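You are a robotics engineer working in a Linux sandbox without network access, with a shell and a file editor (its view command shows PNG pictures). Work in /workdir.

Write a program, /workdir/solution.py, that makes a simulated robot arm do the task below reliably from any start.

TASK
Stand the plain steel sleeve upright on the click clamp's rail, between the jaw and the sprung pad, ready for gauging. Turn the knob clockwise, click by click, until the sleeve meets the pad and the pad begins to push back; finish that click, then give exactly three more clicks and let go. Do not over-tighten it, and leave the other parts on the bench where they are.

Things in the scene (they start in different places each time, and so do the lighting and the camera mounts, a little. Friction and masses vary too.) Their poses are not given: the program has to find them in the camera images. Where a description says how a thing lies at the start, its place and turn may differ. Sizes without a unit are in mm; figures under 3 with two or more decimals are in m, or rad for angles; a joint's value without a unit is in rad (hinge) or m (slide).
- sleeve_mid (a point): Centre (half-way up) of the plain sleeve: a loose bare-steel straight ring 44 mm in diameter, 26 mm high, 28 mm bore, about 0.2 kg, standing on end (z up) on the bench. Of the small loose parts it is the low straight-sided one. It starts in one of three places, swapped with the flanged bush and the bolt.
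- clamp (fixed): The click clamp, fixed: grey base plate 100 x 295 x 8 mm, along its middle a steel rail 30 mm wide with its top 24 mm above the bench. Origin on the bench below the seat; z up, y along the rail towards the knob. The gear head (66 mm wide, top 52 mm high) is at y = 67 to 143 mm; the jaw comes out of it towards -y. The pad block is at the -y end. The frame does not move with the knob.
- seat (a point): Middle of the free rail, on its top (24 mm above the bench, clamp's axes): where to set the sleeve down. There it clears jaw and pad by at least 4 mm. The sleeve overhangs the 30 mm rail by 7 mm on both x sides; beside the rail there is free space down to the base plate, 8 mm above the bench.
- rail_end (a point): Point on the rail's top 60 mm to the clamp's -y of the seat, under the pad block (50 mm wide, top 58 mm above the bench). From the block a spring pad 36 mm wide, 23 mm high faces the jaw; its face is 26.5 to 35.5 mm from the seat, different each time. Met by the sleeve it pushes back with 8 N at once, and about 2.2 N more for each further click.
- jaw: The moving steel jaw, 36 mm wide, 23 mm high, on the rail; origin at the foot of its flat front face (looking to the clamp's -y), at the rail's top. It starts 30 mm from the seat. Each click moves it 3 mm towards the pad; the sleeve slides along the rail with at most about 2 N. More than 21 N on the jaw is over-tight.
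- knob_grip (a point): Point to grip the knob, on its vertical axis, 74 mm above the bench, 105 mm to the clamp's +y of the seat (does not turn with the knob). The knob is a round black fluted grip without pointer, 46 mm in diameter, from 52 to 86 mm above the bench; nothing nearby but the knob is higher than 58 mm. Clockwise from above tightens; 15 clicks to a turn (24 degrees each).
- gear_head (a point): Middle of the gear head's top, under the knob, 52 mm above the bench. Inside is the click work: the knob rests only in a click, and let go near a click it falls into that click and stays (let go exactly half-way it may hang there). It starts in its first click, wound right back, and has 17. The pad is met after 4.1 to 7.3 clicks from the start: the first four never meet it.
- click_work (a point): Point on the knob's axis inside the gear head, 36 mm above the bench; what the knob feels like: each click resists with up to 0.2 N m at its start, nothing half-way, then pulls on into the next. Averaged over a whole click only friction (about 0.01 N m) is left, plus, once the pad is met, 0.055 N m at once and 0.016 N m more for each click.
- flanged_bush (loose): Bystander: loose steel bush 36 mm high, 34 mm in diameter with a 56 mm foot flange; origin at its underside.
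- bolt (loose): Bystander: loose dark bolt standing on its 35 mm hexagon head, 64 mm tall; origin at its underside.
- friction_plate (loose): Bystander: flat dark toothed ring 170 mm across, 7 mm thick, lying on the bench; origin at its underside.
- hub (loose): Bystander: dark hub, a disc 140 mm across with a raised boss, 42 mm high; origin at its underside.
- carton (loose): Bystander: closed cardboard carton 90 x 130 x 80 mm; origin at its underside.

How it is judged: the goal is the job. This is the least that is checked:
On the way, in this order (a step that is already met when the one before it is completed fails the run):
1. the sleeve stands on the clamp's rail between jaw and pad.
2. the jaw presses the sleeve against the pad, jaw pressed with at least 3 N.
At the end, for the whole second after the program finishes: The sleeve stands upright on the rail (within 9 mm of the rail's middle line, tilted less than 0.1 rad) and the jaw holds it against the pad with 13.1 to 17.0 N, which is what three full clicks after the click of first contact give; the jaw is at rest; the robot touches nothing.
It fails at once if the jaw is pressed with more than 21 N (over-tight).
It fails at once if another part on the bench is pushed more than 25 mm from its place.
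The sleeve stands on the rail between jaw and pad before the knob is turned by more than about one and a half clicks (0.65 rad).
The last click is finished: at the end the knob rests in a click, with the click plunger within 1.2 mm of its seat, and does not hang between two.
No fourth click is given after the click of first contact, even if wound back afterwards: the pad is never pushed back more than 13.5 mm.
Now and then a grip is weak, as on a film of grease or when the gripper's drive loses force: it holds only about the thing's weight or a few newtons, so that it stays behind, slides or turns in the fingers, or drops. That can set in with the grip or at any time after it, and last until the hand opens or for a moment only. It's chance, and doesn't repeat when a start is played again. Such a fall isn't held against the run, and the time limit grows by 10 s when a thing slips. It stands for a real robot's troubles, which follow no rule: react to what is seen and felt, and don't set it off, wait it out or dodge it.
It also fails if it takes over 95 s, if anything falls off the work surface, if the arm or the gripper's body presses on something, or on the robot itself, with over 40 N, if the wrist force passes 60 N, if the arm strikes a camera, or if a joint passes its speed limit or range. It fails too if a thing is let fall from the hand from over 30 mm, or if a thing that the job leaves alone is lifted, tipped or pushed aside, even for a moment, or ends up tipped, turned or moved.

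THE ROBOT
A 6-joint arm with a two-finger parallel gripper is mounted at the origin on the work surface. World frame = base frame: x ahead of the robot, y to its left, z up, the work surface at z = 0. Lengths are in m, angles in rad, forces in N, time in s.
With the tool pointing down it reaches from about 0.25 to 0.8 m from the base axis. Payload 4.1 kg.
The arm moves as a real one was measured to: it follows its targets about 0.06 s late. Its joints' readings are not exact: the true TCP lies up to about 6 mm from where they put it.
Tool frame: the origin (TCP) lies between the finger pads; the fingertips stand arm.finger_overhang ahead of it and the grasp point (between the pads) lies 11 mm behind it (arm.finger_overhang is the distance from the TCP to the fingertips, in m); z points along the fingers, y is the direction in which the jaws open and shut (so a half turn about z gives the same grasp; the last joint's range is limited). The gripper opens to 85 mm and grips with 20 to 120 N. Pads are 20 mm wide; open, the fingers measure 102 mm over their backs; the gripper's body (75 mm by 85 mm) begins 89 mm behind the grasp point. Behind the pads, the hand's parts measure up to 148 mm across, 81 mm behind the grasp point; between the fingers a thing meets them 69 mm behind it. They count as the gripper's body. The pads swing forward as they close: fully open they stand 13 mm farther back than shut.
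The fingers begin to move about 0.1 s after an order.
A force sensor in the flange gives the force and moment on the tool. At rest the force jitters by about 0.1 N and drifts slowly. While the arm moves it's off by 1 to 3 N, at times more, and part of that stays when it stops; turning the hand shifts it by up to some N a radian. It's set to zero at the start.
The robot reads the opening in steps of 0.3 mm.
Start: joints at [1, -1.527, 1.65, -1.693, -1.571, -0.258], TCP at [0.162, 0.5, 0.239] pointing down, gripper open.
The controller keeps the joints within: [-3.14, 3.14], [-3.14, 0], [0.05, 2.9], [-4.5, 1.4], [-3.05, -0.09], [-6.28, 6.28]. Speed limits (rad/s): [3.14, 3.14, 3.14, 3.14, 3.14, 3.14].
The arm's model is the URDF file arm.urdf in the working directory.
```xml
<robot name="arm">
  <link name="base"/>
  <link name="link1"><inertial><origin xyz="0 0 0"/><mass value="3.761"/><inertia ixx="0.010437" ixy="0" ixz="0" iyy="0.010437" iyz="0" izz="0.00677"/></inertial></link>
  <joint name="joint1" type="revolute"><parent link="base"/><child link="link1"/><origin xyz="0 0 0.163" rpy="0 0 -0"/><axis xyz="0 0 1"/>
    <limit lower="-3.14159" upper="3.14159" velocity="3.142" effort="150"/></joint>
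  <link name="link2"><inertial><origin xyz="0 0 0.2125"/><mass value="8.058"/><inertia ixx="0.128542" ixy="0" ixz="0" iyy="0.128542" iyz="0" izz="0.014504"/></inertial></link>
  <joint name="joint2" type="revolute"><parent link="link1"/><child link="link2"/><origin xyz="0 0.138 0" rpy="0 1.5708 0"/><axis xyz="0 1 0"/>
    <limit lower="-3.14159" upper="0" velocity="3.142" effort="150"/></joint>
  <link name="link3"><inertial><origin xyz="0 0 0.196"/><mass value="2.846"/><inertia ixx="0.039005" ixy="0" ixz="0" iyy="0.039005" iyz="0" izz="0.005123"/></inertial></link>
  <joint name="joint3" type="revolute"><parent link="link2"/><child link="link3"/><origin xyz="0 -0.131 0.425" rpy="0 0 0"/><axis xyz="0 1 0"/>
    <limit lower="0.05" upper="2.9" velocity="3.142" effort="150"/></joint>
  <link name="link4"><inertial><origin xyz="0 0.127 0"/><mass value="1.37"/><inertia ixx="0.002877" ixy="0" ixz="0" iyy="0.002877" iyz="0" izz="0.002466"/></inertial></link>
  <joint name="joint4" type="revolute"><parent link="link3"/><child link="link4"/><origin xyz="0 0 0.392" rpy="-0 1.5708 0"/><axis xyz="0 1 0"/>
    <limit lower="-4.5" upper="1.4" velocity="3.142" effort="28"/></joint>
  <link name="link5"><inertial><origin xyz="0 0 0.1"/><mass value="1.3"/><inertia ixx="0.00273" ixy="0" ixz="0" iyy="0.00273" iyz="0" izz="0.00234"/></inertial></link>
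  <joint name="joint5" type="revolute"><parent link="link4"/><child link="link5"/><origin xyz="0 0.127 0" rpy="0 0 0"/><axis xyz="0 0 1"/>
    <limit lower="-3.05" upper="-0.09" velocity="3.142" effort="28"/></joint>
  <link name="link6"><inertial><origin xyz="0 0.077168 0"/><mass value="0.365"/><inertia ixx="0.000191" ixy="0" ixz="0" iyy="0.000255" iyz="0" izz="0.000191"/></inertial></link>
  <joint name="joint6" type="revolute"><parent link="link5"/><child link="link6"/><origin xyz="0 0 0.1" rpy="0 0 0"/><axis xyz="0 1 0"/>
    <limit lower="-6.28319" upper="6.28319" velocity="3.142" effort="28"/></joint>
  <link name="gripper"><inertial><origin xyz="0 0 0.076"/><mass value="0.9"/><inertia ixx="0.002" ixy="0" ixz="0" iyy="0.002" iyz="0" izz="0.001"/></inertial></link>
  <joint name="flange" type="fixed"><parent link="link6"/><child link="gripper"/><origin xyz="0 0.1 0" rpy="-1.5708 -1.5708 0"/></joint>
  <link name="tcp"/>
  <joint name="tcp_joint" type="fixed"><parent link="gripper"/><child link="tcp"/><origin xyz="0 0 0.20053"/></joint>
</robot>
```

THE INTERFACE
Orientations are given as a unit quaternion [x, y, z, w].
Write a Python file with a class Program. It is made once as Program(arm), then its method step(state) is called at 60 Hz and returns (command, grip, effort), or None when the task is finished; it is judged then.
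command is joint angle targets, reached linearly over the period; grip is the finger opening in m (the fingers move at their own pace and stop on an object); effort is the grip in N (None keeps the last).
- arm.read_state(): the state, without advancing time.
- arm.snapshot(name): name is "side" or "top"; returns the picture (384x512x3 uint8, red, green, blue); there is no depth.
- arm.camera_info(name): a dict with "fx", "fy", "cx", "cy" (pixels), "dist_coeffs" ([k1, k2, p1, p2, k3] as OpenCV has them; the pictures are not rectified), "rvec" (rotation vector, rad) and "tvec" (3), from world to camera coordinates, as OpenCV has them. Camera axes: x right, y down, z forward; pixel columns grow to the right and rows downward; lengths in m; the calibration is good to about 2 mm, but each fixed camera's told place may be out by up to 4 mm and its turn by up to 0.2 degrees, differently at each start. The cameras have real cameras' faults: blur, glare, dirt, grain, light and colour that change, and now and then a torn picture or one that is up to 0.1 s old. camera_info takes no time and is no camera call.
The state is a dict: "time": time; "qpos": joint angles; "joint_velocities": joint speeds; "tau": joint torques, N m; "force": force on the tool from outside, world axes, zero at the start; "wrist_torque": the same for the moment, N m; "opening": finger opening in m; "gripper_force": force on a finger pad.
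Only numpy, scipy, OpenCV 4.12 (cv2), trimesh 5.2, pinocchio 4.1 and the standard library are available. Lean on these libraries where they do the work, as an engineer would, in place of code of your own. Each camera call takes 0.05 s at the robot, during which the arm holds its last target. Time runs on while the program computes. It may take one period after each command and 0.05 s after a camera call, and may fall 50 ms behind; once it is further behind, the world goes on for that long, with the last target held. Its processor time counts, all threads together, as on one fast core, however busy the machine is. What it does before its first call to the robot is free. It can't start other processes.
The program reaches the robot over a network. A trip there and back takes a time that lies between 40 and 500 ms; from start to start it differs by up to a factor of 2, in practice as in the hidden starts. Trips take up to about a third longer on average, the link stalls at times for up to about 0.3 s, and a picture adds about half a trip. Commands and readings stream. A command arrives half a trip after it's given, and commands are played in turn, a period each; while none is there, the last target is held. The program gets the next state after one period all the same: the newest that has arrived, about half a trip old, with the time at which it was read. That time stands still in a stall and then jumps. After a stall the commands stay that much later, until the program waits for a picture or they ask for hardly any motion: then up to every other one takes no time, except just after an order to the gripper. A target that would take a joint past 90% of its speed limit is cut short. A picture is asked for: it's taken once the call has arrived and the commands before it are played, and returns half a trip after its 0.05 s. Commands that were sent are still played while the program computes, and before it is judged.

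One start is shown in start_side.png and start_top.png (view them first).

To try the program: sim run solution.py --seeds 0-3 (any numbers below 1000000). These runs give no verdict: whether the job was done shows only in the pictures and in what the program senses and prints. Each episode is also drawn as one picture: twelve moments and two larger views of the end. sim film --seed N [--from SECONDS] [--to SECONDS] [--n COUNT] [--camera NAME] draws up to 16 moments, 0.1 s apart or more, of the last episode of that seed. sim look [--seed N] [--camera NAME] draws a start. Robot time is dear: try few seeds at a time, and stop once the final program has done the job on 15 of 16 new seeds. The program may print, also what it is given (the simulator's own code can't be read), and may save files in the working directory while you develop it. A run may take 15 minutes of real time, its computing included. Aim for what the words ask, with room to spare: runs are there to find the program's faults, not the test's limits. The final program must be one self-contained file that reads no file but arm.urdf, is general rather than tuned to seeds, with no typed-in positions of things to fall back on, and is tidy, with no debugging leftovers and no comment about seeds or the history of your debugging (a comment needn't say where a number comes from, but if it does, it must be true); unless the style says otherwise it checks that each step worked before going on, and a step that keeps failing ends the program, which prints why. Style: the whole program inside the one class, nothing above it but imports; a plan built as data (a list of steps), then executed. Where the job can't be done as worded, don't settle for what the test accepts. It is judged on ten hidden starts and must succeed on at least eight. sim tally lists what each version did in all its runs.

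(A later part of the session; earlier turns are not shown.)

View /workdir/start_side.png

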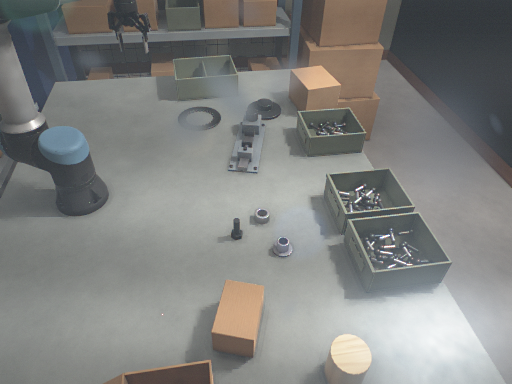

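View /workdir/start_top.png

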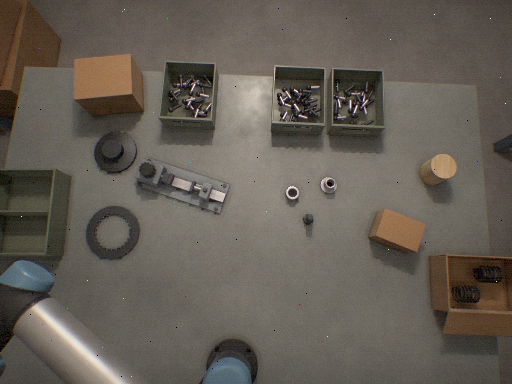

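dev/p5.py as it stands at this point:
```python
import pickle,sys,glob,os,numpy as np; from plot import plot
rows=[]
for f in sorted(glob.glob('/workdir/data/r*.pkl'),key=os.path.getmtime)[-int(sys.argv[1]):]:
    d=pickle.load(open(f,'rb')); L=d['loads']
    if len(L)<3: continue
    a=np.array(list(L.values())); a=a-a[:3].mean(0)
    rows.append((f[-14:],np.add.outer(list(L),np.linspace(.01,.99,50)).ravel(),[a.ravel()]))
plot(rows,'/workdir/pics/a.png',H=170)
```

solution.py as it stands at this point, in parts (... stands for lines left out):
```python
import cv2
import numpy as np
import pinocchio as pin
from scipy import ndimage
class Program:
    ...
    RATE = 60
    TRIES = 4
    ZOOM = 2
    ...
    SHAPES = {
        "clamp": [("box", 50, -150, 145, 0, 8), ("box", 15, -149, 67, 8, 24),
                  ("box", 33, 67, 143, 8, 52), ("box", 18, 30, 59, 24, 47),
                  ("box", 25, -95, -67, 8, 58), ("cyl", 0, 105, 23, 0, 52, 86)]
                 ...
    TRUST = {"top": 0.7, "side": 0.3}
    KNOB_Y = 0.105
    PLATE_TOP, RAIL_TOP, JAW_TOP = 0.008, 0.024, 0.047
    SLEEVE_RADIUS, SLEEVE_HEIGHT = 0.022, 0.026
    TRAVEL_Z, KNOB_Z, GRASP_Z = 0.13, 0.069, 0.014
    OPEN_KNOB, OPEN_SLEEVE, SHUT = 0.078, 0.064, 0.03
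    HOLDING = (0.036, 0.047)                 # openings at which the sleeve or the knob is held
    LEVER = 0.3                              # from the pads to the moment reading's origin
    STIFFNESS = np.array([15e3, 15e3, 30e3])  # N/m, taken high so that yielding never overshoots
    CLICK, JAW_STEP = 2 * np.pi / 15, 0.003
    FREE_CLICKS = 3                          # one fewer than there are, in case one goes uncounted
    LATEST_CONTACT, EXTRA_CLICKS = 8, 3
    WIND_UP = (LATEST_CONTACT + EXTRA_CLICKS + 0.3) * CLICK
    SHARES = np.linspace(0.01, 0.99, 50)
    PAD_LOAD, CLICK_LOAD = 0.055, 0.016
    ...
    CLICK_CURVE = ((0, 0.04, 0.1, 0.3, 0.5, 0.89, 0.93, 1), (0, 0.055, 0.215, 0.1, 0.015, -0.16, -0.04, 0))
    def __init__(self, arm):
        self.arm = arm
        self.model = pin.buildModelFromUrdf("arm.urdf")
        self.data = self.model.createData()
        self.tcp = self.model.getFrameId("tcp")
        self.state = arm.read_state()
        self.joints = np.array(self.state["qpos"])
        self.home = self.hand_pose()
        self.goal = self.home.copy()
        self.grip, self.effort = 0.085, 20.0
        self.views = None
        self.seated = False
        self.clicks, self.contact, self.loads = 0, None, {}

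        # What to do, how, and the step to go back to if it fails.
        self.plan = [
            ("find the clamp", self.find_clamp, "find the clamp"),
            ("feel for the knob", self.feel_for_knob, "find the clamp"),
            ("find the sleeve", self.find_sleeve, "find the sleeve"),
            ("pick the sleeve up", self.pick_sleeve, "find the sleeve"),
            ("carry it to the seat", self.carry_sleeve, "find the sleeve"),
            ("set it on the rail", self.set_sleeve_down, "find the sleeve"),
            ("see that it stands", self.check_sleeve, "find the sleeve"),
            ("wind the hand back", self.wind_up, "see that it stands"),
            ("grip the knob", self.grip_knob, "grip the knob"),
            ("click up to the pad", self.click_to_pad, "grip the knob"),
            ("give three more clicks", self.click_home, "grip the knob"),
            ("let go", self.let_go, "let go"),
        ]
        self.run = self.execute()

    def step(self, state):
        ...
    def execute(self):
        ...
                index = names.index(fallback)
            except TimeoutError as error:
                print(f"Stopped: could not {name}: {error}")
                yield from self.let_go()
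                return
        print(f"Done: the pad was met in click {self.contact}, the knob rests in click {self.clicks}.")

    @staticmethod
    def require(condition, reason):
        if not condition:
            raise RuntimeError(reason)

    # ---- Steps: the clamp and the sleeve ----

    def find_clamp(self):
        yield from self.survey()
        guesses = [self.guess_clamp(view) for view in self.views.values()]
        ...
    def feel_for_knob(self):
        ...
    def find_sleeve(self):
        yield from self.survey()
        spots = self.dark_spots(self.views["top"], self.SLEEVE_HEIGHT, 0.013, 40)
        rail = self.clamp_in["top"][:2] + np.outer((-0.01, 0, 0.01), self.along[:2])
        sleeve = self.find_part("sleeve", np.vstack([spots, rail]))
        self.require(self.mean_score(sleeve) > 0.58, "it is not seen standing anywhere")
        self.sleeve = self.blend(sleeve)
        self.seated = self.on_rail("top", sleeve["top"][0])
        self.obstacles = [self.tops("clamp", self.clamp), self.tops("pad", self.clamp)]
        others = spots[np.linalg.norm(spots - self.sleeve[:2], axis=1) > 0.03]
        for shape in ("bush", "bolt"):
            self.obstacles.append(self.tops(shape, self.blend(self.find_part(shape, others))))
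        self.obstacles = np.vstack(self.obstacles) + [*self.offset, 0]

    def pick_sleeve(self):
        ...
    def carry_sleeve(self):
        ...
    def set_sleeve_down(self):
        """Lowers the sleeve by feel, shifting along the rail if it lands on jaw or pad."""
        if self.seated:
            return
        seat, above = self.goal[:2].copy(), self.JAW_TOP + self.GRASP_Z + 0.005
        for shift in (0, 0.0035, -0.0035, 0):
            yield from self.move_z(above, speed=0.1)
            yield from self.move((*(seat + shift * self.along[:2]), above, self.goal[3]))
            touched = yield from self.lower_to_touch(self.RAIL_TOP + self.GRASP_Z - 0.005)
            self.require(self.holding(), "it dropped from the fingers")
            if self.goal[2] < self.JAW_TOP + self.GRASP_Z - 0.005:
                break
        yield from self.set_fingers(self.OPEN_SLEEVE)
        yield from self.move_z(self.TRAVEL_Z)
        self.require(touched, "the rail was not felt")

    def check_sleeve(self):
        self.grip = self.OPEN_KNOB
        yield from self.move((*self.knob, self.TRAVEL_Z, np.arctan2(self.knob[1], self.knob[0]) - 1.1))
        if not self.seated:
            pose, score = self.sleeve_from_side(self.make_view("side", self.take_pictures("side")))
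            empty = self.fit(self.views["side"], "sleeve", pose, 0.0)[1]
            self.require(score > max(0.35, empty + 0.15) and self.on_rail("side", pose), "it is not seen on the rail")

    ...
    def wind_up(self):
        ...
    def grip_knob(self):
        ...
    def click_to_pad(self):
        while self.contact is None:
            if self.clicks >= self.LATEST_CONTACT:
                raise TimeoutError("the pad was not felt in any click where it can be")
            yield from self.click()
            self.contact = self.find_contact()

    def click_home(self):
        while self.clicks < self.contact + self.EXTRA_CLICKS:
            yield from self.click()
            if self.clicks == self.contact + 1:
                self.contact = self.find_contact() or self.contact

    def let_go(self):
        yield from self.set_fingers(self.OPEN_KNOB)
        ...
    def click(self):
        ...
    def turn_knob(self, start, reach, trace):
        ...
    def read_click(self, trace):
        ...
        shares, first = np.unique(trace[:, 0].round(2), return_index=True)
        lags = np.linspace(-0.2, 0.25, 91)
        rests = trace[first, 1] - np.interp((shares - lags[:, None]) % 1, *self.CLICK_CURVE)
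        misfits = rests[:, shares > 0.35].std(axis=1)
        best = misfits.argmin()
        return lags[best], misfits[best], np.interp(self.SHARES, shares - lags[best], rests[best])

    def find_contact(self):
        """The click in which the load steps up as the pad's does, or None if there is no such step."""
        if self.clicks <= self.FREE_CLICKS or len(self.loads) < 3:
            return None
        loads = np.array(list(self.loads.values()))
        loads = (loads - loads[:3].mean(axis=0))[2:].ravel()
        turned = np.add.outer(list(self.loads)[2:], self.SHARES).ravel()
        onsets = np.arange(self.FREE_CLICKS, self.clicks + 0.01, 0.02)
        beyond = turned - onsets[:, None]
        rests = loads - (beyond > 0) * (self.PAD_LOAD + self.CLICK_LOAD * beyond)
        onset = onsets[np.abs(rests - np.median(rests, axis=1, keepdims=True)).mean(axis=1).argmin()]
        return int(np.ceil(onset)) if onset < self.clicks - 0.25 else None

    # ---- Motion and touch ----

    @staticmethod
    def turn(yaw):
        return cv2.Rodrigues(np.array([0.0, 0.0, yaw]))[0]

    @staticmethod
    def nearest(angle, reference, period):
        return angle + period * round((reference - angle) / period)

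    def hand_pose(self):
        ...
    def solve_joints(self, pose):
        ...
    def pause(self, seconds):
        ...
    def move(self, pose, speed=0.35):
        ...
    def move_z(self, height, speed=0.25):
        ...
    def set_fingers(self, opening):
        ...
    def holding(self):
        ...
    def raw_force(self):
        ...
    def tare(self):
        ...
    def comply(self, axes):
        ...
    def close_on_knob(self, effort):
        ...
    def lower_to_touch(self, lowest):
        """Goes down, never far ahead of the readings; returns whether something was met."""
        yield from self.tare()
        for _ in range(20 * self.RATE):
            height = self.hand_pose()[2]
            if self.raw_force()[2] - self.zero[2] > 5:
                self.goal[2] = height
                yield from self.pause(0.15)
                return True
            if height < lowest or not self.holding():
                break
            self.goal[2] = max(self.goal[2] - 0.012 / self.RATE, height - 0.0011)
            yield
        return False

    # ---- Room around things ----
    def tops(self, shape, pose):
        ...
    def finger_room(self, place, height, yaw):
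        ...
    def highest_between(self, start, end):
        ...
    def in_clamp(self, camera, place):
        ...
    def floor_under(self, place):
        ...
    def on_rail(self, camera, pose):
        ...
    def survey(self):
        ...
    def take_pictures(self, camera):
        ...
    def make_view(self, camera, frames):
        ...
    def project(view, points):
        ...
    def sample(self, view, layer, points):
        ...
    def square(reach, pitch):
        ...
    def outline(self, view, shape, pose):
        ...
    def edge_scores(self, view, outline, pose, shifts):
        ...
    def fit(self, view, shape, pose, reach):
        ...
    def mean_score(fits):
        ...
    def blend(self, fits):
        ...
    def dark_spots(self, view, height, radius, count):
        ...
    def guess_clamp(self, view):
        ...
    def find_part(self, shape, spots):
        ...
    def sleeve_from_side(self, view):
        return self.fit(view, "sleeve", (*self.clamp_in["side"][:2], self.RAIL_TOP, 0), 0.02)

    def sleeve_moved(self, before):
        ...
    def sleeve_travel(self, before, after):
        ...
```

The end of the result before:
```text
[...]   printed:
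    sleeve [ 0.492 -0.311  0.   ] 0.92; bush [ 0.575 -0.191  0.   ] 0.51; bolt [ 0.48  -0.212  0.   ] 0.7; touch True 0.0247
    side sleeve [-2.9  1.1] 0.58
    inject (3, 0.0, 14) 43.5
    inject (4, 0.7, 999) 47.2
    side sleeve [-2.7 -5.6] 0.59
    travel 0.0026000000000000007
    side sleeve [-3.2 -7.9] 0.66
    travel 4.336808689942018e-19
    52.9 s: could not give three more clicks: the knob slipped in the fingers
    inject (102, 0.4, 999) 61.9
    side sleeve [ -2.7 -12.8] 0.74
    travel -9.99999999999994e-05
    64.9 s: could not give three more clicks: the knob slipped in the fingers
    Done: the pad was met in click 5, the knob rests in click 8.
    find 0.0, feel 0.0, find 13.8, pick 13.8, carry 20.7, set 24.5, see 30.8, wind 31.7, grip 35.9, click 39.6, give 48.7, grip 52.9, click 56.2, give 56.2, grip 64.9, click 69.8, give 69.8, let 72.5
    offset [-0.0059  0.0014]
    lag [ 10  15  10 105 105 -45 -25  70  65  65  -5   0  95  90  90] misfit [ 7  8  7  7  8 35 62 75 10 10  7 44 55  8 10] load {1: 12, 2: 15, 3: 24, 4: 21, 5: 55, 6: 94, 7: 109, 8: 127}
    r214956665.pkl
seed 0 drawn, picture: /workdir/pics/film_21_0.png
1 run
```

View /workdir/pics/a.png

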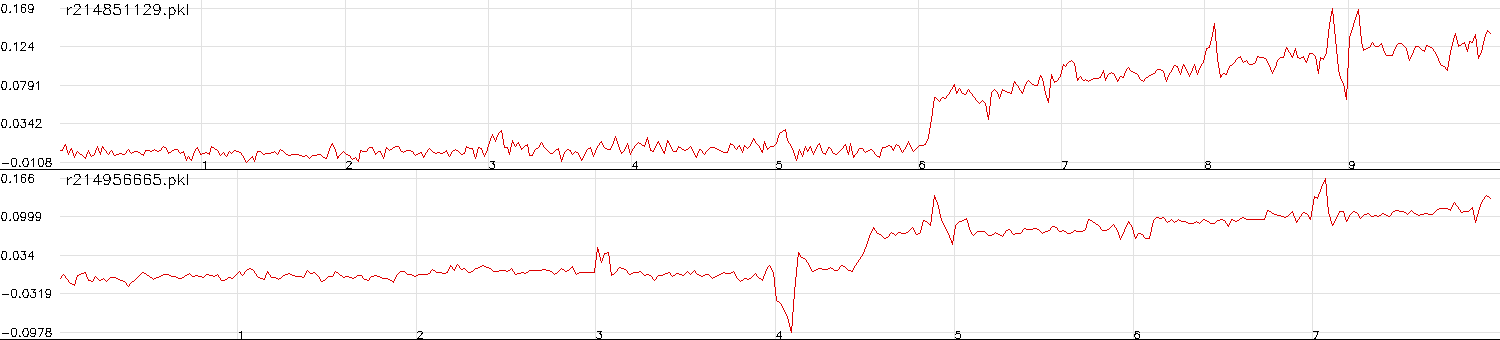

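```bash
cd /workdir; python3 - <<'E'
s=open('solution.py').read()
s=s.replace('''            yield from self.click()
            if self.clicks == self.contact + 1:
                self.contact = self.find_contact() or self.contact
''','''            yield from self.click()
            if sum(click >= self.contact for click in self.loads) == 1:
                self.contact = self.find_contact()   # the load must last through the next click
                yield from self.click_to_pad()
''')
s=s.replace('''    def click_home(self):
''','''    def click_home(self):
        yield from self.click_to_pad()
''') if False else s
s=s.replace('''("give three more clicks", self.click_home, "grip the knob")''','''("give three more clicks", self.click_home, "grip the knob")''')
s=s.replace("touched = yield from self.lower_to_touch","yield from self.lower_to_touch").replace('''        self.require(touched, "the rail was not felt")\n''','')
s=s.replace('''        """Goes down, never far ahead of the readings; returns whether something was met."""''','''        """Goes down, never far ahead of the readings, until something is met."""''')
s=s.replace('''                self.goal[2] = height
                yield from self.pause(0.15)
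                return True
''','''                self.goal[2] = height
                yield from self.pause(0.15)
                break
''').replace('''            yield
        return False
''','''            yield
''')
open('solution.py','w').write(s)
E
cat solution.py dev/wrap.py > dev/run.py; sim run dev/run.py --seeds 5-12 | grep -v 'drawn\|printed\|find 0.0'; python3 dev/p5.py 8
```

View /workdir/pics/a.png

```text
seed 5: ran (58.63 s, 1.33 s of it while the program computed)
  peaks (forces smoothed over 0.04 s; joint_speed as a share of its limit): {'wrist_N': 17.6, 'joint_speed': 0.69}
    sleeve [ 0.473 -0.201  0.   ] 0.72; bush [ 0.589 -0.194  0.   ] 0.56; bolt [ 0.505 -0.328  0.   ] 0.65; touch None 0.0245
    side sleeve [-1.4 -1.8] 0.6
    Done: the pad was met in click 7, the knob rests in click 10.
    offset [-0.0025 -0.0001]
    lag [ 5  5 10  5  5 10 10 10 10 10] misfit [14 15 11 10 14 10  9 14 11 10] load {1: 13, 2: 20, 3: 29, 4: 31, 5: 29, 6: 33, 7: 73, 8: 96, 9: 107, 10: 118}
    r215090731.pkl
seed 6: ran (56.58 s, 1.73 s of it while the program computed)
  peaks (forces smoothed over 0.04 s; joint_speed as a share of its limit): {'wrist_N': 20.71, 'joint_speed': 0.69}
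    sleeve [ 0.526 -0.235  0.   ] 0.78; bush [ 0.464 -0.356  0.   ] 0.55; bolt [ 0.469 -0.194  0.   ] 0.66; touch None 0.025
    side sleeve [-3.8 -2.4] 0.3
    27.8 s: could not see that it stands: it is not seen on the rail
    sleeve [0.449 0.152 0.024] 0.61; bush [ 0.464 -0.356  0.   ] 0.54; bolt [ 0.469 -0.195  0.   ] 0.67; Done: the pad was met in click 6, the knob rests in click 9.
    offset [-0.0036 -0.0012]
    lag [ 5  5 10 10 10  5 10 10 10] misfit [10 12  9 11 11 14 11 14 11] load {1: 11, 2: 17, 3: 16, 4: 9, 5: 12, 6: 57, 7: 89, 8: 113, 9: 132}
    r215087733.pkl
seed 7: ran (57.13 s, 1.44 s of it while the program computed)
  peaks (forces smoothed over 0.04 s; joint_speed as a share of its limit): {'wrist_N': 15.96, 'joint_speed': 0.7}
    sleeve [ 0.375 -0.264  0.   ] 0.77; bush [ 0.515 -0.348  0.   ] 0.52; bolt [ 0.579 -0.244  0.   ] 0.67; touch None 0.024
    side sleeve [ 0.5 -4.4] 0.47
    side sleeve [ 0.8 -8.4] 0.58
    travel 0.0029000000000000007
    Done: the pad was met in click 5, the knob rests in click 8.
    offset [-0.0038  0.001 ]
    lag [10 10 15 10  5 15 15 20] misfit [ 8  8  7  9 24  9  7  8] load {1: 9, 2: 10, 3: 18, 4: 22, 5: 44, 6: 89, 7: 106, 8: 120}
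    r215082274.pkl
seed 8: ran (58.63 s, 1.24 s of it while the program computed)
  peaks (forces smoothed over 0.04 s; joint_speed as a share of its limit): {'wrist_N': 17.78, 'joint_speed': 0.69}
    sleeve [ 0.545 -0.305  0.   ] 0.86; bush [ 0.461 -0.352  0.   ] 0.51; bolt [ 0.604 -0.213  0.   ] 0.69; touch None 0.0247
    side sleeve [-0.6 -1.1] 0.52
    Done: the pad was met in click 7, the knob rests in click 10.
    offset [-0.0026  0.0054]
    lag [ 5  5  5  0  0  5 10 10 10 10] misfit [ 6  8  6 10  8  9  8  8  8 10] load {1: 3, 2: 10, 3: 13, 4: 19, 5: 23, 6: 21, 7: 84, 8: 102, 9: 116, 10: 129}
    r215086110.pkl
seed 9: ran (58.62 s, 1.3 s of it while the program computed)
  peaks (forces smoothed over 0.04 s; joint_speed as a share of its limit): {'wrist_N': 20.9, 'joint_speed': 0.69}
    sleeve [ 0.475 -0.292  0.   ] 0.88; bush [ 0.521 -0.22   0.   ] 0.58; bolt [ 0.405 -0.19   0.   ] 0.65; touch None 0.0247
    side sleeve [-1.1 -1.4] 0.59
    side sleeve [-1.4 -7.1] 0.65
    travel 0.0028000000000000013
    Done: the pad was met in click 5, the knob rests in click 8.
    offset [-0.0063 -0.0034]
    lag [ 5 10  5  5  0  5 10 10] misfit [ 8  8 12  7 24  9  9 10] load {1: 8, 2: 8, 3: 19, 4: 23, 5: 55, 6: 94, 7: 112, 8: 129}
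    r215190261.pkl
seed 10: ran (56.79 s, 1.27 s of it while the program computed)
  peaks (forces smoothed over 0.04 s; joint_speed as a share of its limit): {'wrist_N': 17.11, 'joint_speed': 0.69}
    sleeve [ 0.522 -0.122  0.   ] 0.76; bush [ 0.503 -0.35   0.   ] 0.52; bolt [ 0.569 -0.228  0.   ] 0.67; touch None 0.0243
    side sleeve [-1.5 -4.1] 0.59
    Done: the pad was met in click 7, the knob rests in click 10.
    offset [-0.0024 -0.0007]
    lag [10 10 15  5  5  5 -5  5 15 10] misfit [11 14 11 11 10  8 18 14 10 10] load {1: -9, 2: -9, 3: 1, 4: 5, 5: 9, 6: 14, 7: 35, 8: 105, 9: 117, 10: 132}
    r215197781.pkl
seed 11: ran (53.3 s, 1.15 s of it while the program computed)
  peaks (forces smoothed over 0.04 s; joint_speed as a share of its limit): {'wrist_N': 9.04, 'joint_speed': 0.69}
    sleeve [ 0.402 -0.402  0.   ] 0.84; bush [ 0.59 -0.23  0.  ] 0.51; bolt [ 0.5   -0.206  0.   ] 0.68; touch None 0.0247
    side sleeve [-1.5 -3. ] 0.54
    Done: the pad was met in click 5, the knob rests in click 8.
    offset [-0.001  0.   ]
    lag [10 10 10  5  5 10 10 10] misfit [ 8  8  8  6 17  7  7  7] load {1: 8, 2: 7, 3: 14, 4: 17, 5: 50, 6: 89, 7: 104, 8: 121}
    r215187010.pkl
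seed 12: ran (62.87 s, 1.32 s of it while the program computed)
  peaks (forces smoothed over 0.04 s; joint_speed as a share of its limit): {'wrist_N': 20.31, 'joint_speed': 0.69}
    sleeve [ 0.483 -0.212  0.   ] 0.81; bush [ 0.559 -0.174  0.   ] 0.52; bolt [ 0.487 -0.33   0.   ] 0.66; touch None 0.0247
    side sleeve [ 0.6 -4.4] 0.37
    side sleeve [  0.2 -15.1] 0.54
    travel 0.002400000000000001
    Done: the pad was met in click 7, the knob rests in click 10.
    offset [-0.0019 -0.0039]
    lag [10  5  5 10  5  5  0 10 15 15] misfit [14 11 10 13  9 11 25 10 13 12] load {1: 23, 2: 14, 3: 22, 4: 23, 5: 22, 6: 12, 7: 39, 8: 78, 9: 93, 10: 109}
    r215212351.pkl
8 run
```

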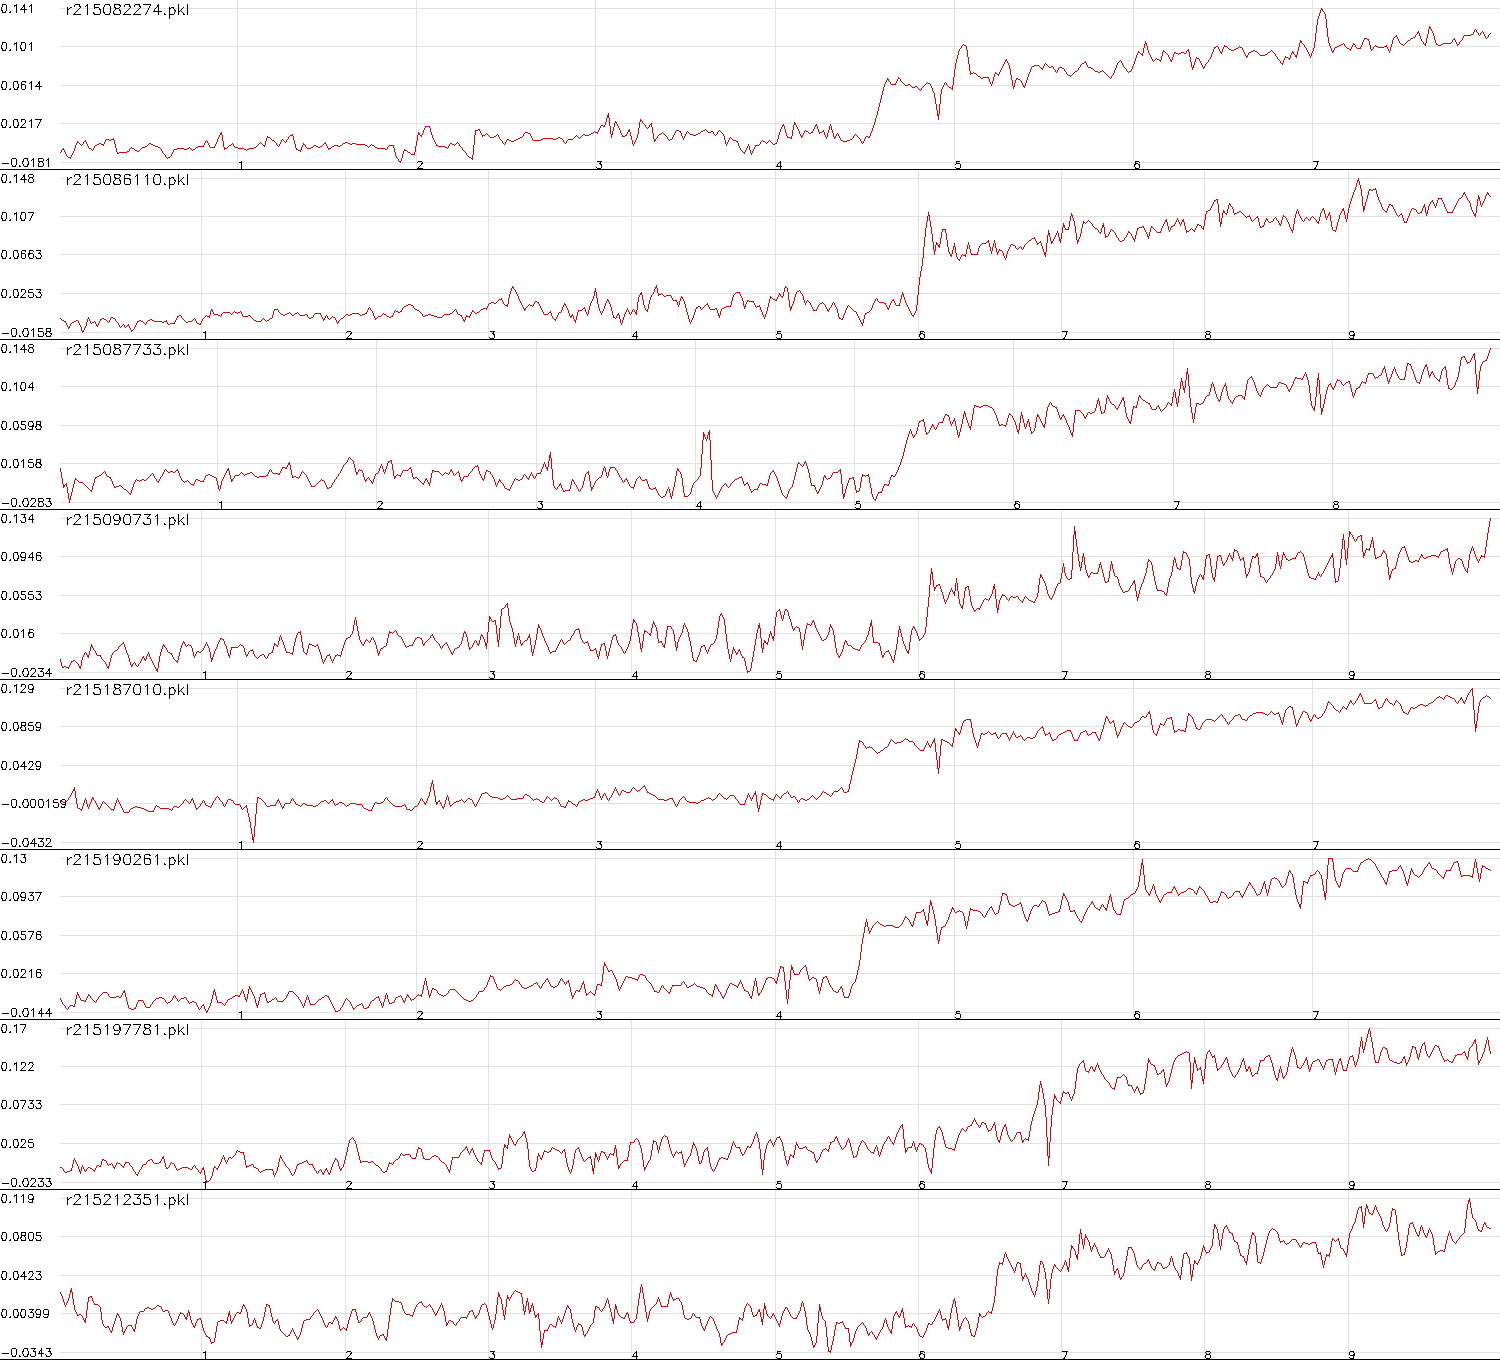

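```bash
cd /workdir; cat > dev/t6.py <<'E'
import pickle,sys,glob,numpy as np; sys.path.insert(0,'/workdir')
from solution import Program
P=np.polynomial.Polynomial
for f in sorted(glob.glob('/workdir/data/r*.pkl'))[2:]:
    d=pickle.load(open(f,'rb')); log=d['log']; tag=np.array([l[0][:4] for l in log]); A=np.array([l[1:] for l in log])
    W=A[tag=='wind']; y,m=W[:,8],W[:,14]; p5=P.fit(y,m,5); y0=y[-1]
    L=d['loads']; g=np.array(list(L))+.5; yy=y0-g*2*np.pi/15; raw=np.array([v.mean() for v in L.values()])+p5(yy)
    out=f[-13:-4]
    for name,B in(('p5',lambda y:np.vander(y-1.5,6)),('cs',lambda y:np.c_[y*0+1,np.cos(y),np.sin(y)]),('csl',lambda y:np.c_[y*0+1,y,np.cos(y),np.sin(y)])):
        c=np.linalg.lstsq(B(y),m,rcond=None)[0]; l=raw-B(yy)@c
        out+=' | %s %.4f %s'%(name,np.std(m-B(y)@c),' '.join('%3d'%x for x in np.diff(l)[:7]*1e3))
    print(out)
Program.SHAPES['rim']=[("cyl",0,0,22,14,25.9,26)]
for f in sorted(glob.glob('/workdir/data/r*.pkl')):
    d=pickle.load(open(f,'rb')); p=Program.__new__(Program)
    p.arm=type('A',(),{'camera_info':staticmethod(lambda n:d['info'][n])}); p.clamp_in=d['clamp_in']; p.along=d['along']
    for x in d['pics'][2:]:
        if x[0][:3] in('see','fin'):
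            v=p.make_view(x[2],x[3]); e=p.make_view(x[2],d['pics'][x[2]=='side'][3]); o=f[-13:]+' '+x[2]
            for sh in('sleeve','rim'):
                st=(*p.clamp_in[x[2]][:2],.024,0); pose,sc=p.fit(v,sh,st,.02); o+=' | %s %s %.2f same %.2f best %.2f'%(sh,(p.in_clamp(x[2],pose)*1e3).round(1),sc,p.fit(e,sh,pose,0.)[1],p.fit(e,sh,st,.02)[1])
            print(o)
E
python3 dev/t6.py
```

```text
214632910 | p5 0.0062   2   2   5   1   4  66  18 | cs 0.0062   2   1   4   1   5  66  19 | csl 0.0062   3   1   4   1   4  66  18
214637006 | p5 0.0058   4   7   5  -2  65  21  20 | cs 0.0062   0   7   6  -1  66  22  20 | csl 0.0059   3   8   6  -1  65  21  19
214642293 | p5 0.0055   4   8   3   1   4  61  22 | cs 0.0056   2   7   3   2   5  61  23 | csl 0.0055   4   8   3   2   4  61  22
214643740 | p5 0.0050   2   5   2   1   4  63  18 | cs 0.0050   2   5   3   1   4  63  17 | csl 0.0050   1   5   3   1   4  63  18
214851129 | p5 0.0050  -1   2   4   0   0  61  27 | cs 0.0051  -2   2   5   0  -1  60  26 | csl 0.0051  -2   2   5   0  -1  60  26
214956665 | p5 0.0052   3   8  -3  34  39  15  17 | cs 0.0052   2   7  -2  34  40  15  17 | csl 0.0052   2   7  -2  34  40  15  17
215082274 | p5 0.0053   1   7   3  21  45  16  14 | cs 0.0054   0   6   3  22  46  17  14 | csl 0.0053   0   7   4  22  46  16  14
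215086110 | p5 0.0060   7   2   6   3  -1  63  18 | cs 0.0061   5   3   6   3  -1  63  18 | csl 0.0060   6   4   6   3  -2  62  18
215087733 | p5 0.0110   5   0  -7   3  44  31  24 | cs 0.0112   4   1  -5   4  44  30  22 | csl 0.0111   3   0  -5   4  44  31  22
215090731 | p5 0.0105   6   8   2  -2   4  40  23 | cs 0.0106   5   8   2  -2   3  39  23 | csl 0.0106   6   9   3  -2   3  38  23
215187010 | p5 0.0054   0   6   2  33  38  14  17 | cs 0.0055   0   6   3  33  39  14  16 | csl 0.0055  -1   5   3  33  39  15  16
215190261 | p5 0.0079   0  10   3  32  39  17  17 | cs 0.0081   1  10   4  32  39  16  15 | csl 0.0080   0   9   4  33  40  17  16
215197781 | p5 0.0124   0  11   3   4   5  20  69 | cs 0.0125  -1  12   5   4   4  18  68 | csl 0.0125  -1  12   5   5   4  18  68
215212351 | p5 0.0100  -8   7   0   0 -10  27  38 | cs 0.0100  -5   7   0  -1 -10  27  39 | csl 0.0100  -7   7  -1  -1 -10  28  39
214423982.pkl side | sleeve [-3.1  1.5] 0.60 same 0.21 best 0.25 | rim [-3.1  1.5] 0.89 same 0.29 best 0.37
214431647.pkl side | sleeve [-1.1 -0.9] 0.58 same 0.09 best 0.23 | rim [-1.2 -1.3] 0.76 same 0.12 best 0.34
214632910.pkl side | sleeve [-1.5 -0.8] 0.56 same 0.09 best 0.23 | rim [-1.2 -1.3] 0.71 same 0.11 best 0.34
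214637006.pkl side | sleeve [0.5 1. ] 0.52 same 0.20 best 0.39 | rim [1.  0.7] 0.74 same 0.16 best 0.42
214642293.pkl side | sleeve [-0.4 -4.3] 0.40 same 0.11 best 0.31 | rim [-0.3 -4.7] 0.60 same 0.11 best 0.35
214643740.pkl side | sleeve [1.7 1.9] 0.65 same 0.25 best 0.31 | rim [2.1 1.5] 1.01 same 0.27 best 0.42
214851129.pkl side | sleeve [-0.6 -3.5] 0.41 same 0.13 best 0.30 | rim [-0.1 -3.8] 0.63 same 0.13 best 0.38
214851129.pkl top | sleeve [-3.   0.3] 0.84 same 0.41 best 0.49 | rim [-2.6  0.4] 0.98 same 0.35 best 0.54
214851129.pkl side | sleeve [-0.3 -3. ] 0.45 same 0.14 best 0.30 | rim [-0.6 -3.5] 0.67 same 0.14 best 0.38
214956665.pkl side | sleeve [-2.9  1.1] 0.58 same 0.21 best 0.24 | rim [-2.5  1.2] 0.85 same 0.29 best 0.36
215082274.pkl side | sleeve [ 0.5 -4.4] 0.47 same 0.18 best 0.23 | rim [ 1.8 -2.9] 0.57 same 0.28 best 0.38
215086110.pkl side | sleeve [-0.6 -1.1] 0.52 same 0.09 best 0.33 | rim [-0.8 -1.9] 0.79 same 0.10 best 0.50
215087733.pkl side | sleeve [-3.8 -2.4] 0.30 same 0.21 best 0.24 | rim [-4.6 -2. ] 0.40 same 0.29 best 0.37
215087733.pkl top | sleeve [-0.8  0.3] 0.85 same 0.32 best 0.37 | rim [-1.2 -0.1] 1.00 same 0.34 best 0.43
215087733.pkl side | sleeve [-3.4 -2.3] 0.37 same 0.21 best 0.24 | rim [-4.3 -1.6] 0.55 same 0.29 best 0.37
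215090731.pkl side | sleeve [-1.4 -1.8] 0.60 same 0.43 best 0.48 | rim [-1.2 -2.6] 0.86 same 0.54 best 0.58
215187010.pkl side | sleeve [-1.5 -3. ] 0.54 same 0.15 best 0.43 | rim [-1.5 -3. ] 0.79 same 0.17 best 0.58
215190261.pkl side | sleeve [-1.1 -1.4] 0.59 same 0.17 best 0.22 | rim [-1.1 -1.4] 0.89 same 0.25 best 0.30
215197781.pkl side | sleeve [-1.5 -4.1] 0.59 same 0.17 best 0.25 | rim [-1.5 -4.1] 0.83 same 0.22 best 0.30
215212351.pkl side | sleeve [ 0.6 -4.4] 0.37 same 0.16 best 0.44 | rim [ 1.6 -5. ] 0.50 same 0.26 best 0.48
```

```bash
cd /workdir; cat > dev/mc.py <<'E'
import numpy as np,pickle,glob
from scipy.signal import lfilter
S=np.linspace(.01,.99,50); rng=np.random.default_rng(0)
def find(L,clicks,keep,trend,P=.055):
    if clicks<=3 or len(L)<3: return None
    loads=np.array(list(L.values())); first=max(2,len(L)-keep)
    loads=(loads-loads[:3].mean(0))[first:].ravel(); turned=np.add.outer(list(L)[first:],S).ravel()
    on=np.arange(max(3,turned[0]+.5),clicks+.01,.02); b=turned-on[:,None]
    r=loads-(b>0)*(P+.016*b)
    if trend: t=turned-turned.mean(); r=r-np.outer(r@t/(t@t+trend),t)
    o=on[np.abs(r-np.median(r,1,keepdims=True)).mean(1).argmin()]
    return int(np.ceil(o)) if o<clicks-.25 else None
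def run(A,*k):
    c=None;n=0;L={}
    while c is None or n<c+3:
        if c is None and n>=8 or n>=len(A): return -1
        L[n]=A[n];n+=1
        if c is None or sum(i>=c for i in L)==1: c=find(L,n,*k)
    return c
V=[(99,0),(3,0),(4,0),(99,1),(4,1),(99,50),(3,0,.05),(4,20,.05)]
for rw in(.005,.01,.014):
    bad=np.zeros(len(V))
    for i in range(400):
        t=np.add.outer(np.arange(12),S).ravel(); o=rng.uniform(4.17,7.17)
        x=lfilter([.012*np.sqrt(1-.6**2)],[1,-.6],rng.normal(size=600))+np.cumsum(rng.normal(size=600))*rw/50**.5+(t>rng.uniform(2,3.5))*.01+(t>o)*(rng.uniform(.04,.065)+.017*(t-o))
        for j,k in enumerate(V):
            c=run(x.reshape(12,50),*k); bad[j]+= not(c in(np.ceil(o-.06),np.ceil(o+.06)))
    print(rw,bad)
for f in sorted(glob.glob('/workdir/data/r*.pkl'))[2:]:
    A=list(pickle.load(open(f,'rb'))['loads'].values()); print(len(A)-3,[run(A,*k) for k in V])
E
python3 dev/mc.py
```

```text
0.005 [2. 0. 0. 7. 7. 1. 2. 8.]
0.01 [20.  6. 10. 37. 28. 24.  5. 31.]
0.014 [59. 39. 41. 84. 66. 56. 41. 61.]
6 [6, 6, 6, 6, 6, 6, 6, 6]
6 [6, 6, 6, 6, 6, 6, 6, 6]
7 [7, 7, 7, 7, 7, 7, 7, 7]
6 [6, 6, 6, 6, 6, 6, 6, 6]
7 [7, 7, 7, 7, 7, 7, 7, 7]
5 [5, 5, 5, 5, 5, 5, 5, 5]
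5 [5, 5, 5, 5, 5, 5, 5, 5]
7 [7, 7, 6, 7, 6, 7, 7, 6]
6 [6, 6, 6, 6, 6, 6, 6, 6]
7 [7, 7, 7, 7, 7, 7, 7, 7]
5 [5, 5, 5, 5, 5, 5, 5, 5]
5 [5, 5, 5, 5, 5, 5, 5, 5]
7 [7, 7, 7, 7, 7, 7, 7, 7]
7 [7, 7, 7, 7, 7, 7, 7, 7]
```

```bash
cd /workdir; python3 - <<'E'
s=open('solution.py').read()
a=s.index('    def find_contact'); b=s.index('    # ---- Motion and touch')
s=s[:a]+'''    def find_contact(self):
        """The click in which the load steps up as the pad's does, or None if there is no such step.

        Only the last three clicks are compared, because the sensor drifts.
        """
        if len(self.loads) <= self.FREE_CLICKS:
            return None
        loads = np.array(list(self.loads.values()))
        loads = (loads[-3:] - loads[:self.FREE_CLICKS].mean(axis=0)).ravel()
        turned = np.add.outer(list(self.loads)[-3:], self.SHARES).ravel()
        onsets = np.arange(max(self.FREE_CLICKS, turned[0] + 0.49), self.clicks + 0.01, 0.02)
        beyond = turned - onsets[:, None]
        rests = loads - (beyond > 0) * (self.PAD_LOAD + self.CLICK_LOAD * beyond)
        onset = onsets[np.abs(rests - np.median(rests, axis=1, keepdims=True)).mean(axis=1).argmin()]
        if onset > self.clicks - 0.25:
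            return None
        return int(np.ceil(onset - 0.03))    # the fit marks the middle of the rise, not its start

'''+s[b:]
s=s.replace('''        "bush": [''','''        "sleeve rim": [("cyl", 0, 0, 22, 14, 25.9, 26)],
        "bush": [''')
s=s.replace('self.fit(view, "sleeve", (*self.clamp_in["side"]','self.fit(view, "sleeve rim", (*self.clamp_in["side"]').replace('self.fit(self.views["side"], "sleeve", pose, 0.0)','self.fit(self.views["side"], "sleeve rim", pose, 0.0)').replace("max(0.35, empty + 0.15)","max(0.45, empty + 0.2)")
s=s.replace('''    @staticmethod
    def mean_score(fits):
        return np.mean([score for _, score in fits.values()])
''','''    def mean_score(self, fits):
        return sum(self.TRUST[name] * score for name, (_, score) in fits.items())
''').replace("self.mean_score(sleeve) > 0.58","self.mean_score(sleeve) > 0.6")
open('solution.py','w').write(s)
E
cat > dev/inj2.py <<'E'
Logged = Program
class Program(Logged):
    left=0; done=False
    def inject(s,r):
        if not s.done and s.tag[:5]=='carry' and np.linalg.norm(s.goal[:2]-(s.knob-.104*s.along[:2]))<DIST and (not LEG2 or s.goal[2]>.07 and abs(s.in_clamp('top',s.goal)[1])<.012):
            s.done=True; s.left=20; print('inject',s.goal.round(3),round(s.state['time'],1))
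        if s.left>0: s.left-=1; return r[0],.045,r[2]
        return r
E
(cat solution.py dev/wrap.py; echo "DIST=.22;LEG2=False"; cat dev/inj2.py) > dev/runa.py; sim run dev/runa.py --seeds 8-9 | grep -v 'printed\|lag'
(cat solution.py dev/wrap.py; echo "DIST=.09;LEG2=True"; cat dev/inj2.py) > dev/runb.py; sim run dev/runb.py --seeds 11  | grep -v 'printed\|lag'
```

```text
seed 8: ran (66.16 s, 1.57 s of it while the program computed)
  peaks (forces smoothed over 0.04 s; joint_speed as a share of its limit): {'wrist_N': 17.76, 'joint_speed': 0.69}
    sleeve [ 0.545 -0.305  0.   ] 0.88; bush [ 0.461 -0.352  0.   ] 0.51; bolt [ 0.604 -0.213  0.   ] 0.68; inject [ 0.471 -0.027  0.044 -0.012] 22.9
    24.1 s: could not carry it to the seat: it dropped on the way
    sleeve [ 0.475 -0.001  0.   ] 0.84; bush [ 0.461 -0.352  0.   ] 0.51; bolt [ 0.604 -0.213  0.   ] 0.69; touch None 0.0237
    side sleeve [-0.9  1.4] 0.83
    Done: the pad was met in click 6, the knob rests in click 9.
    find 0.0, feel 0.0, find 14.2, pick 14.2, carry 21.5, find 24.1, pick 26.7, carry 32.6, set 35.5, see 40.6, wind 41.6, grip 45.6, click 49.0, give 60.1, let 63.7
    offset [-0.0026  0.0053]
    r215428914.pkl
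seed 9: ran (71.45 s, 1.67 s of it while the program computed)
  peaks (forces smoothed over 0.04 s; joint_speed as a share of its limit): {'wrist_N': 20.92, 'joint_speed': 0.73}
    sleeve [ 0.475 -0.292  0.   ] 0.85; bush [ 0.521 -0.22   0.   ] 0.5; bolt [ 0.405 -0.19   0.   ] 0.65; inject [ 0.414 -0.043  0.1    0.19 ] 24.0
    25.2 s: could not carry it to the seat: it dropped on the way
    sleeve [0.408 0.003 0.   ] 0.81; bush [ 0.521 -0.221  0.   ] 0.5; bolt [ 0.406 -0.188  0.   ] 0.67; touch None 0.0241
    side sleeve [-1.6 -1.7] 0.92
    side sleeve [-1.8 -7. ] 0.92
    travel 0.0029000000000000007
    Done: the pad was met in click 5, the knob rests in click 8.
    find 0.0, feel 0.0, find 14.6, pick 14.6, carry 22.0, find 25.2, pick 27.5, carry 36.8, set 39.3, see 44.8, wind 45.9, grip 50.1, click 53.9, give 62.2, let 68.9
    offset [-0.0063 -0.0034]
    r215436849.pkl
seed 8 drawn, picture: /workdir/pics/film_31_8.png
seed 9 drawn, picture: /workdir/pics/film_31_9.png
2 run
seed 11: ran (32.97 s, 1.79 s of it while the program computed)
  peaks (forces smoothed over 0.04 s; joint_speed as a share of its limit): {'wrist_N': 9.07, 'joint_speed': 0.68}
    sleeve [ 0.402 -0.402  0.   ] 0.86; bush [ 0.59 -0.23  0.  ] 0.46; bolt [ 0.5   -0.206  0.   ] 0.66; inject [ 0.421  0.204  0.094 -0.327] 23.9
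    24.6 s: could not carry it to the seat: it dropped on the way
    sleeve [0.539 0.278 0.024] 0.48; 26.9 s: could not find the sleeve: it is not seen standing anywhere
    sleeve [0.503 0.179 0.024] 0.49; 26.9 s: could not find the sleeve: it is not seen standing anywhere
    sleeve [0.502 0.179 0.024] 0.49; 26.9 s: could not find the sleeve: it is not seen standing anywhere
    sleeve [0.539 0.278 0.024] 0.49; 26.9 s: could not find the sleeve: it is not seen standing anywhere
    Stopped: 'find the sleeve' failed 4 times.
    find 0.0, feel 0.0, find 12.4, pick 12.4, carry 19.8, find 24.6, find 26.9, find 26.9, find 26.9
    offset [-0.001  0.   ]
    r215493310.pkl
seed 11 drawn, picture: /workdir/pics/film_32_11.png
1 run
```

View /workdir/pics/film_32_11.png

```bash
cd /workdir; python3 dev/p5.py 3; sim tally | tail -4
```

View /workdir/pics/a.png

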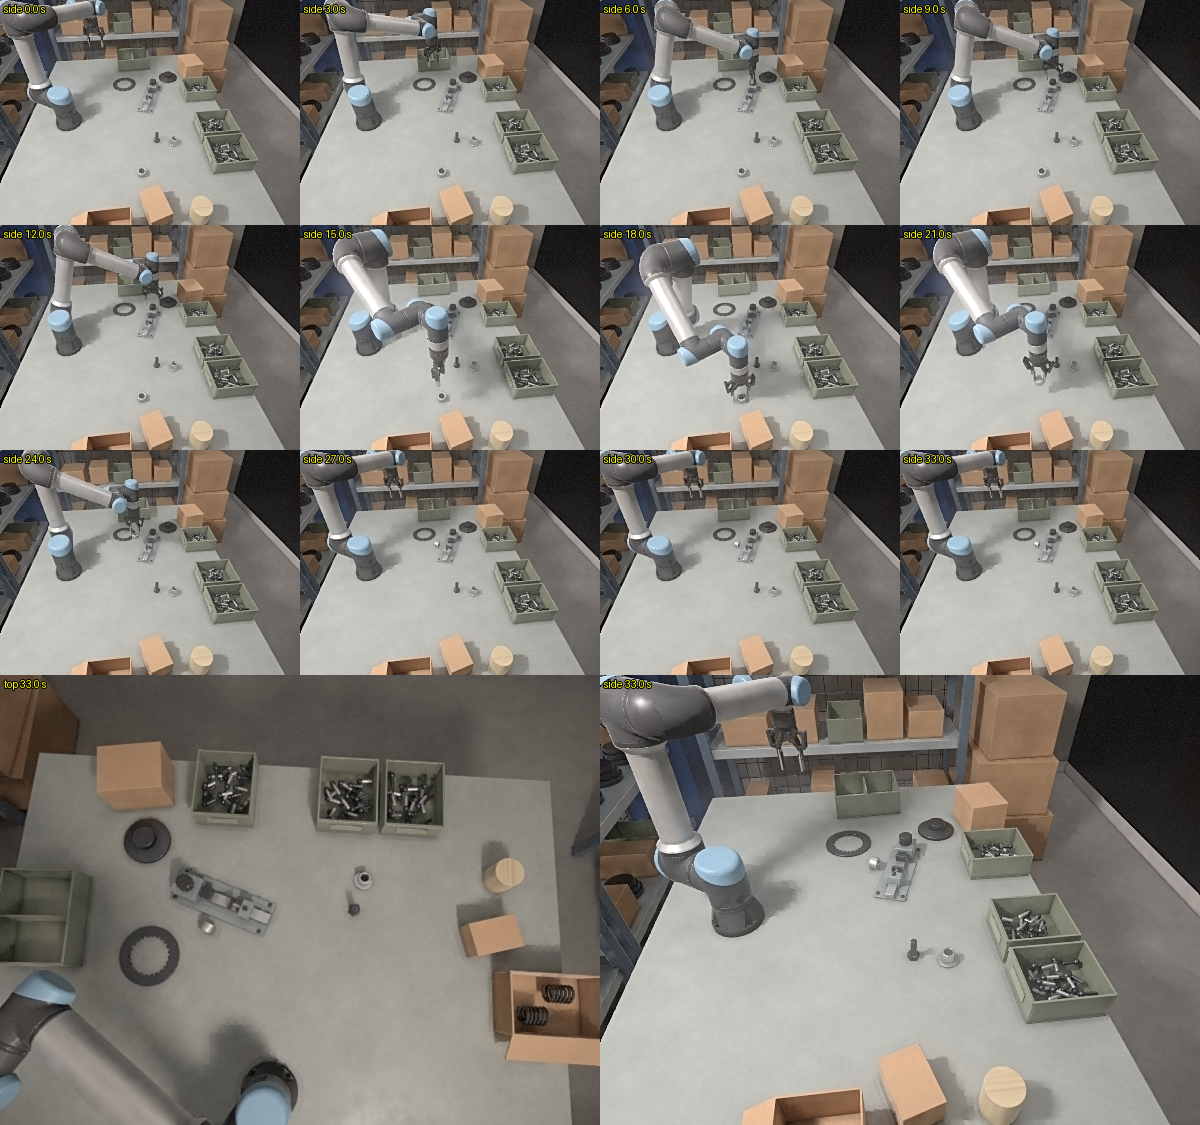

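```text
version 8, dev/run.py: 8 runs, on seeds 5-12; peak wrist force 21 N, highest fall 0 mm, largest shift of a thing to be left alone 0 mm
version 9, dev/runa.py: 2 runs, on seeds 8-9; peak wrist force 21 N, highest fall 70 mm, largest shift of a thing to be left alone 0 mm
version 10, dev/runb.py: 1 runs, on seeds 11; peak wrist force 9 N, highest fall 51 mm, largest shift of a thing to be left alone 0 mm
The program as it stands hasn't run.
```

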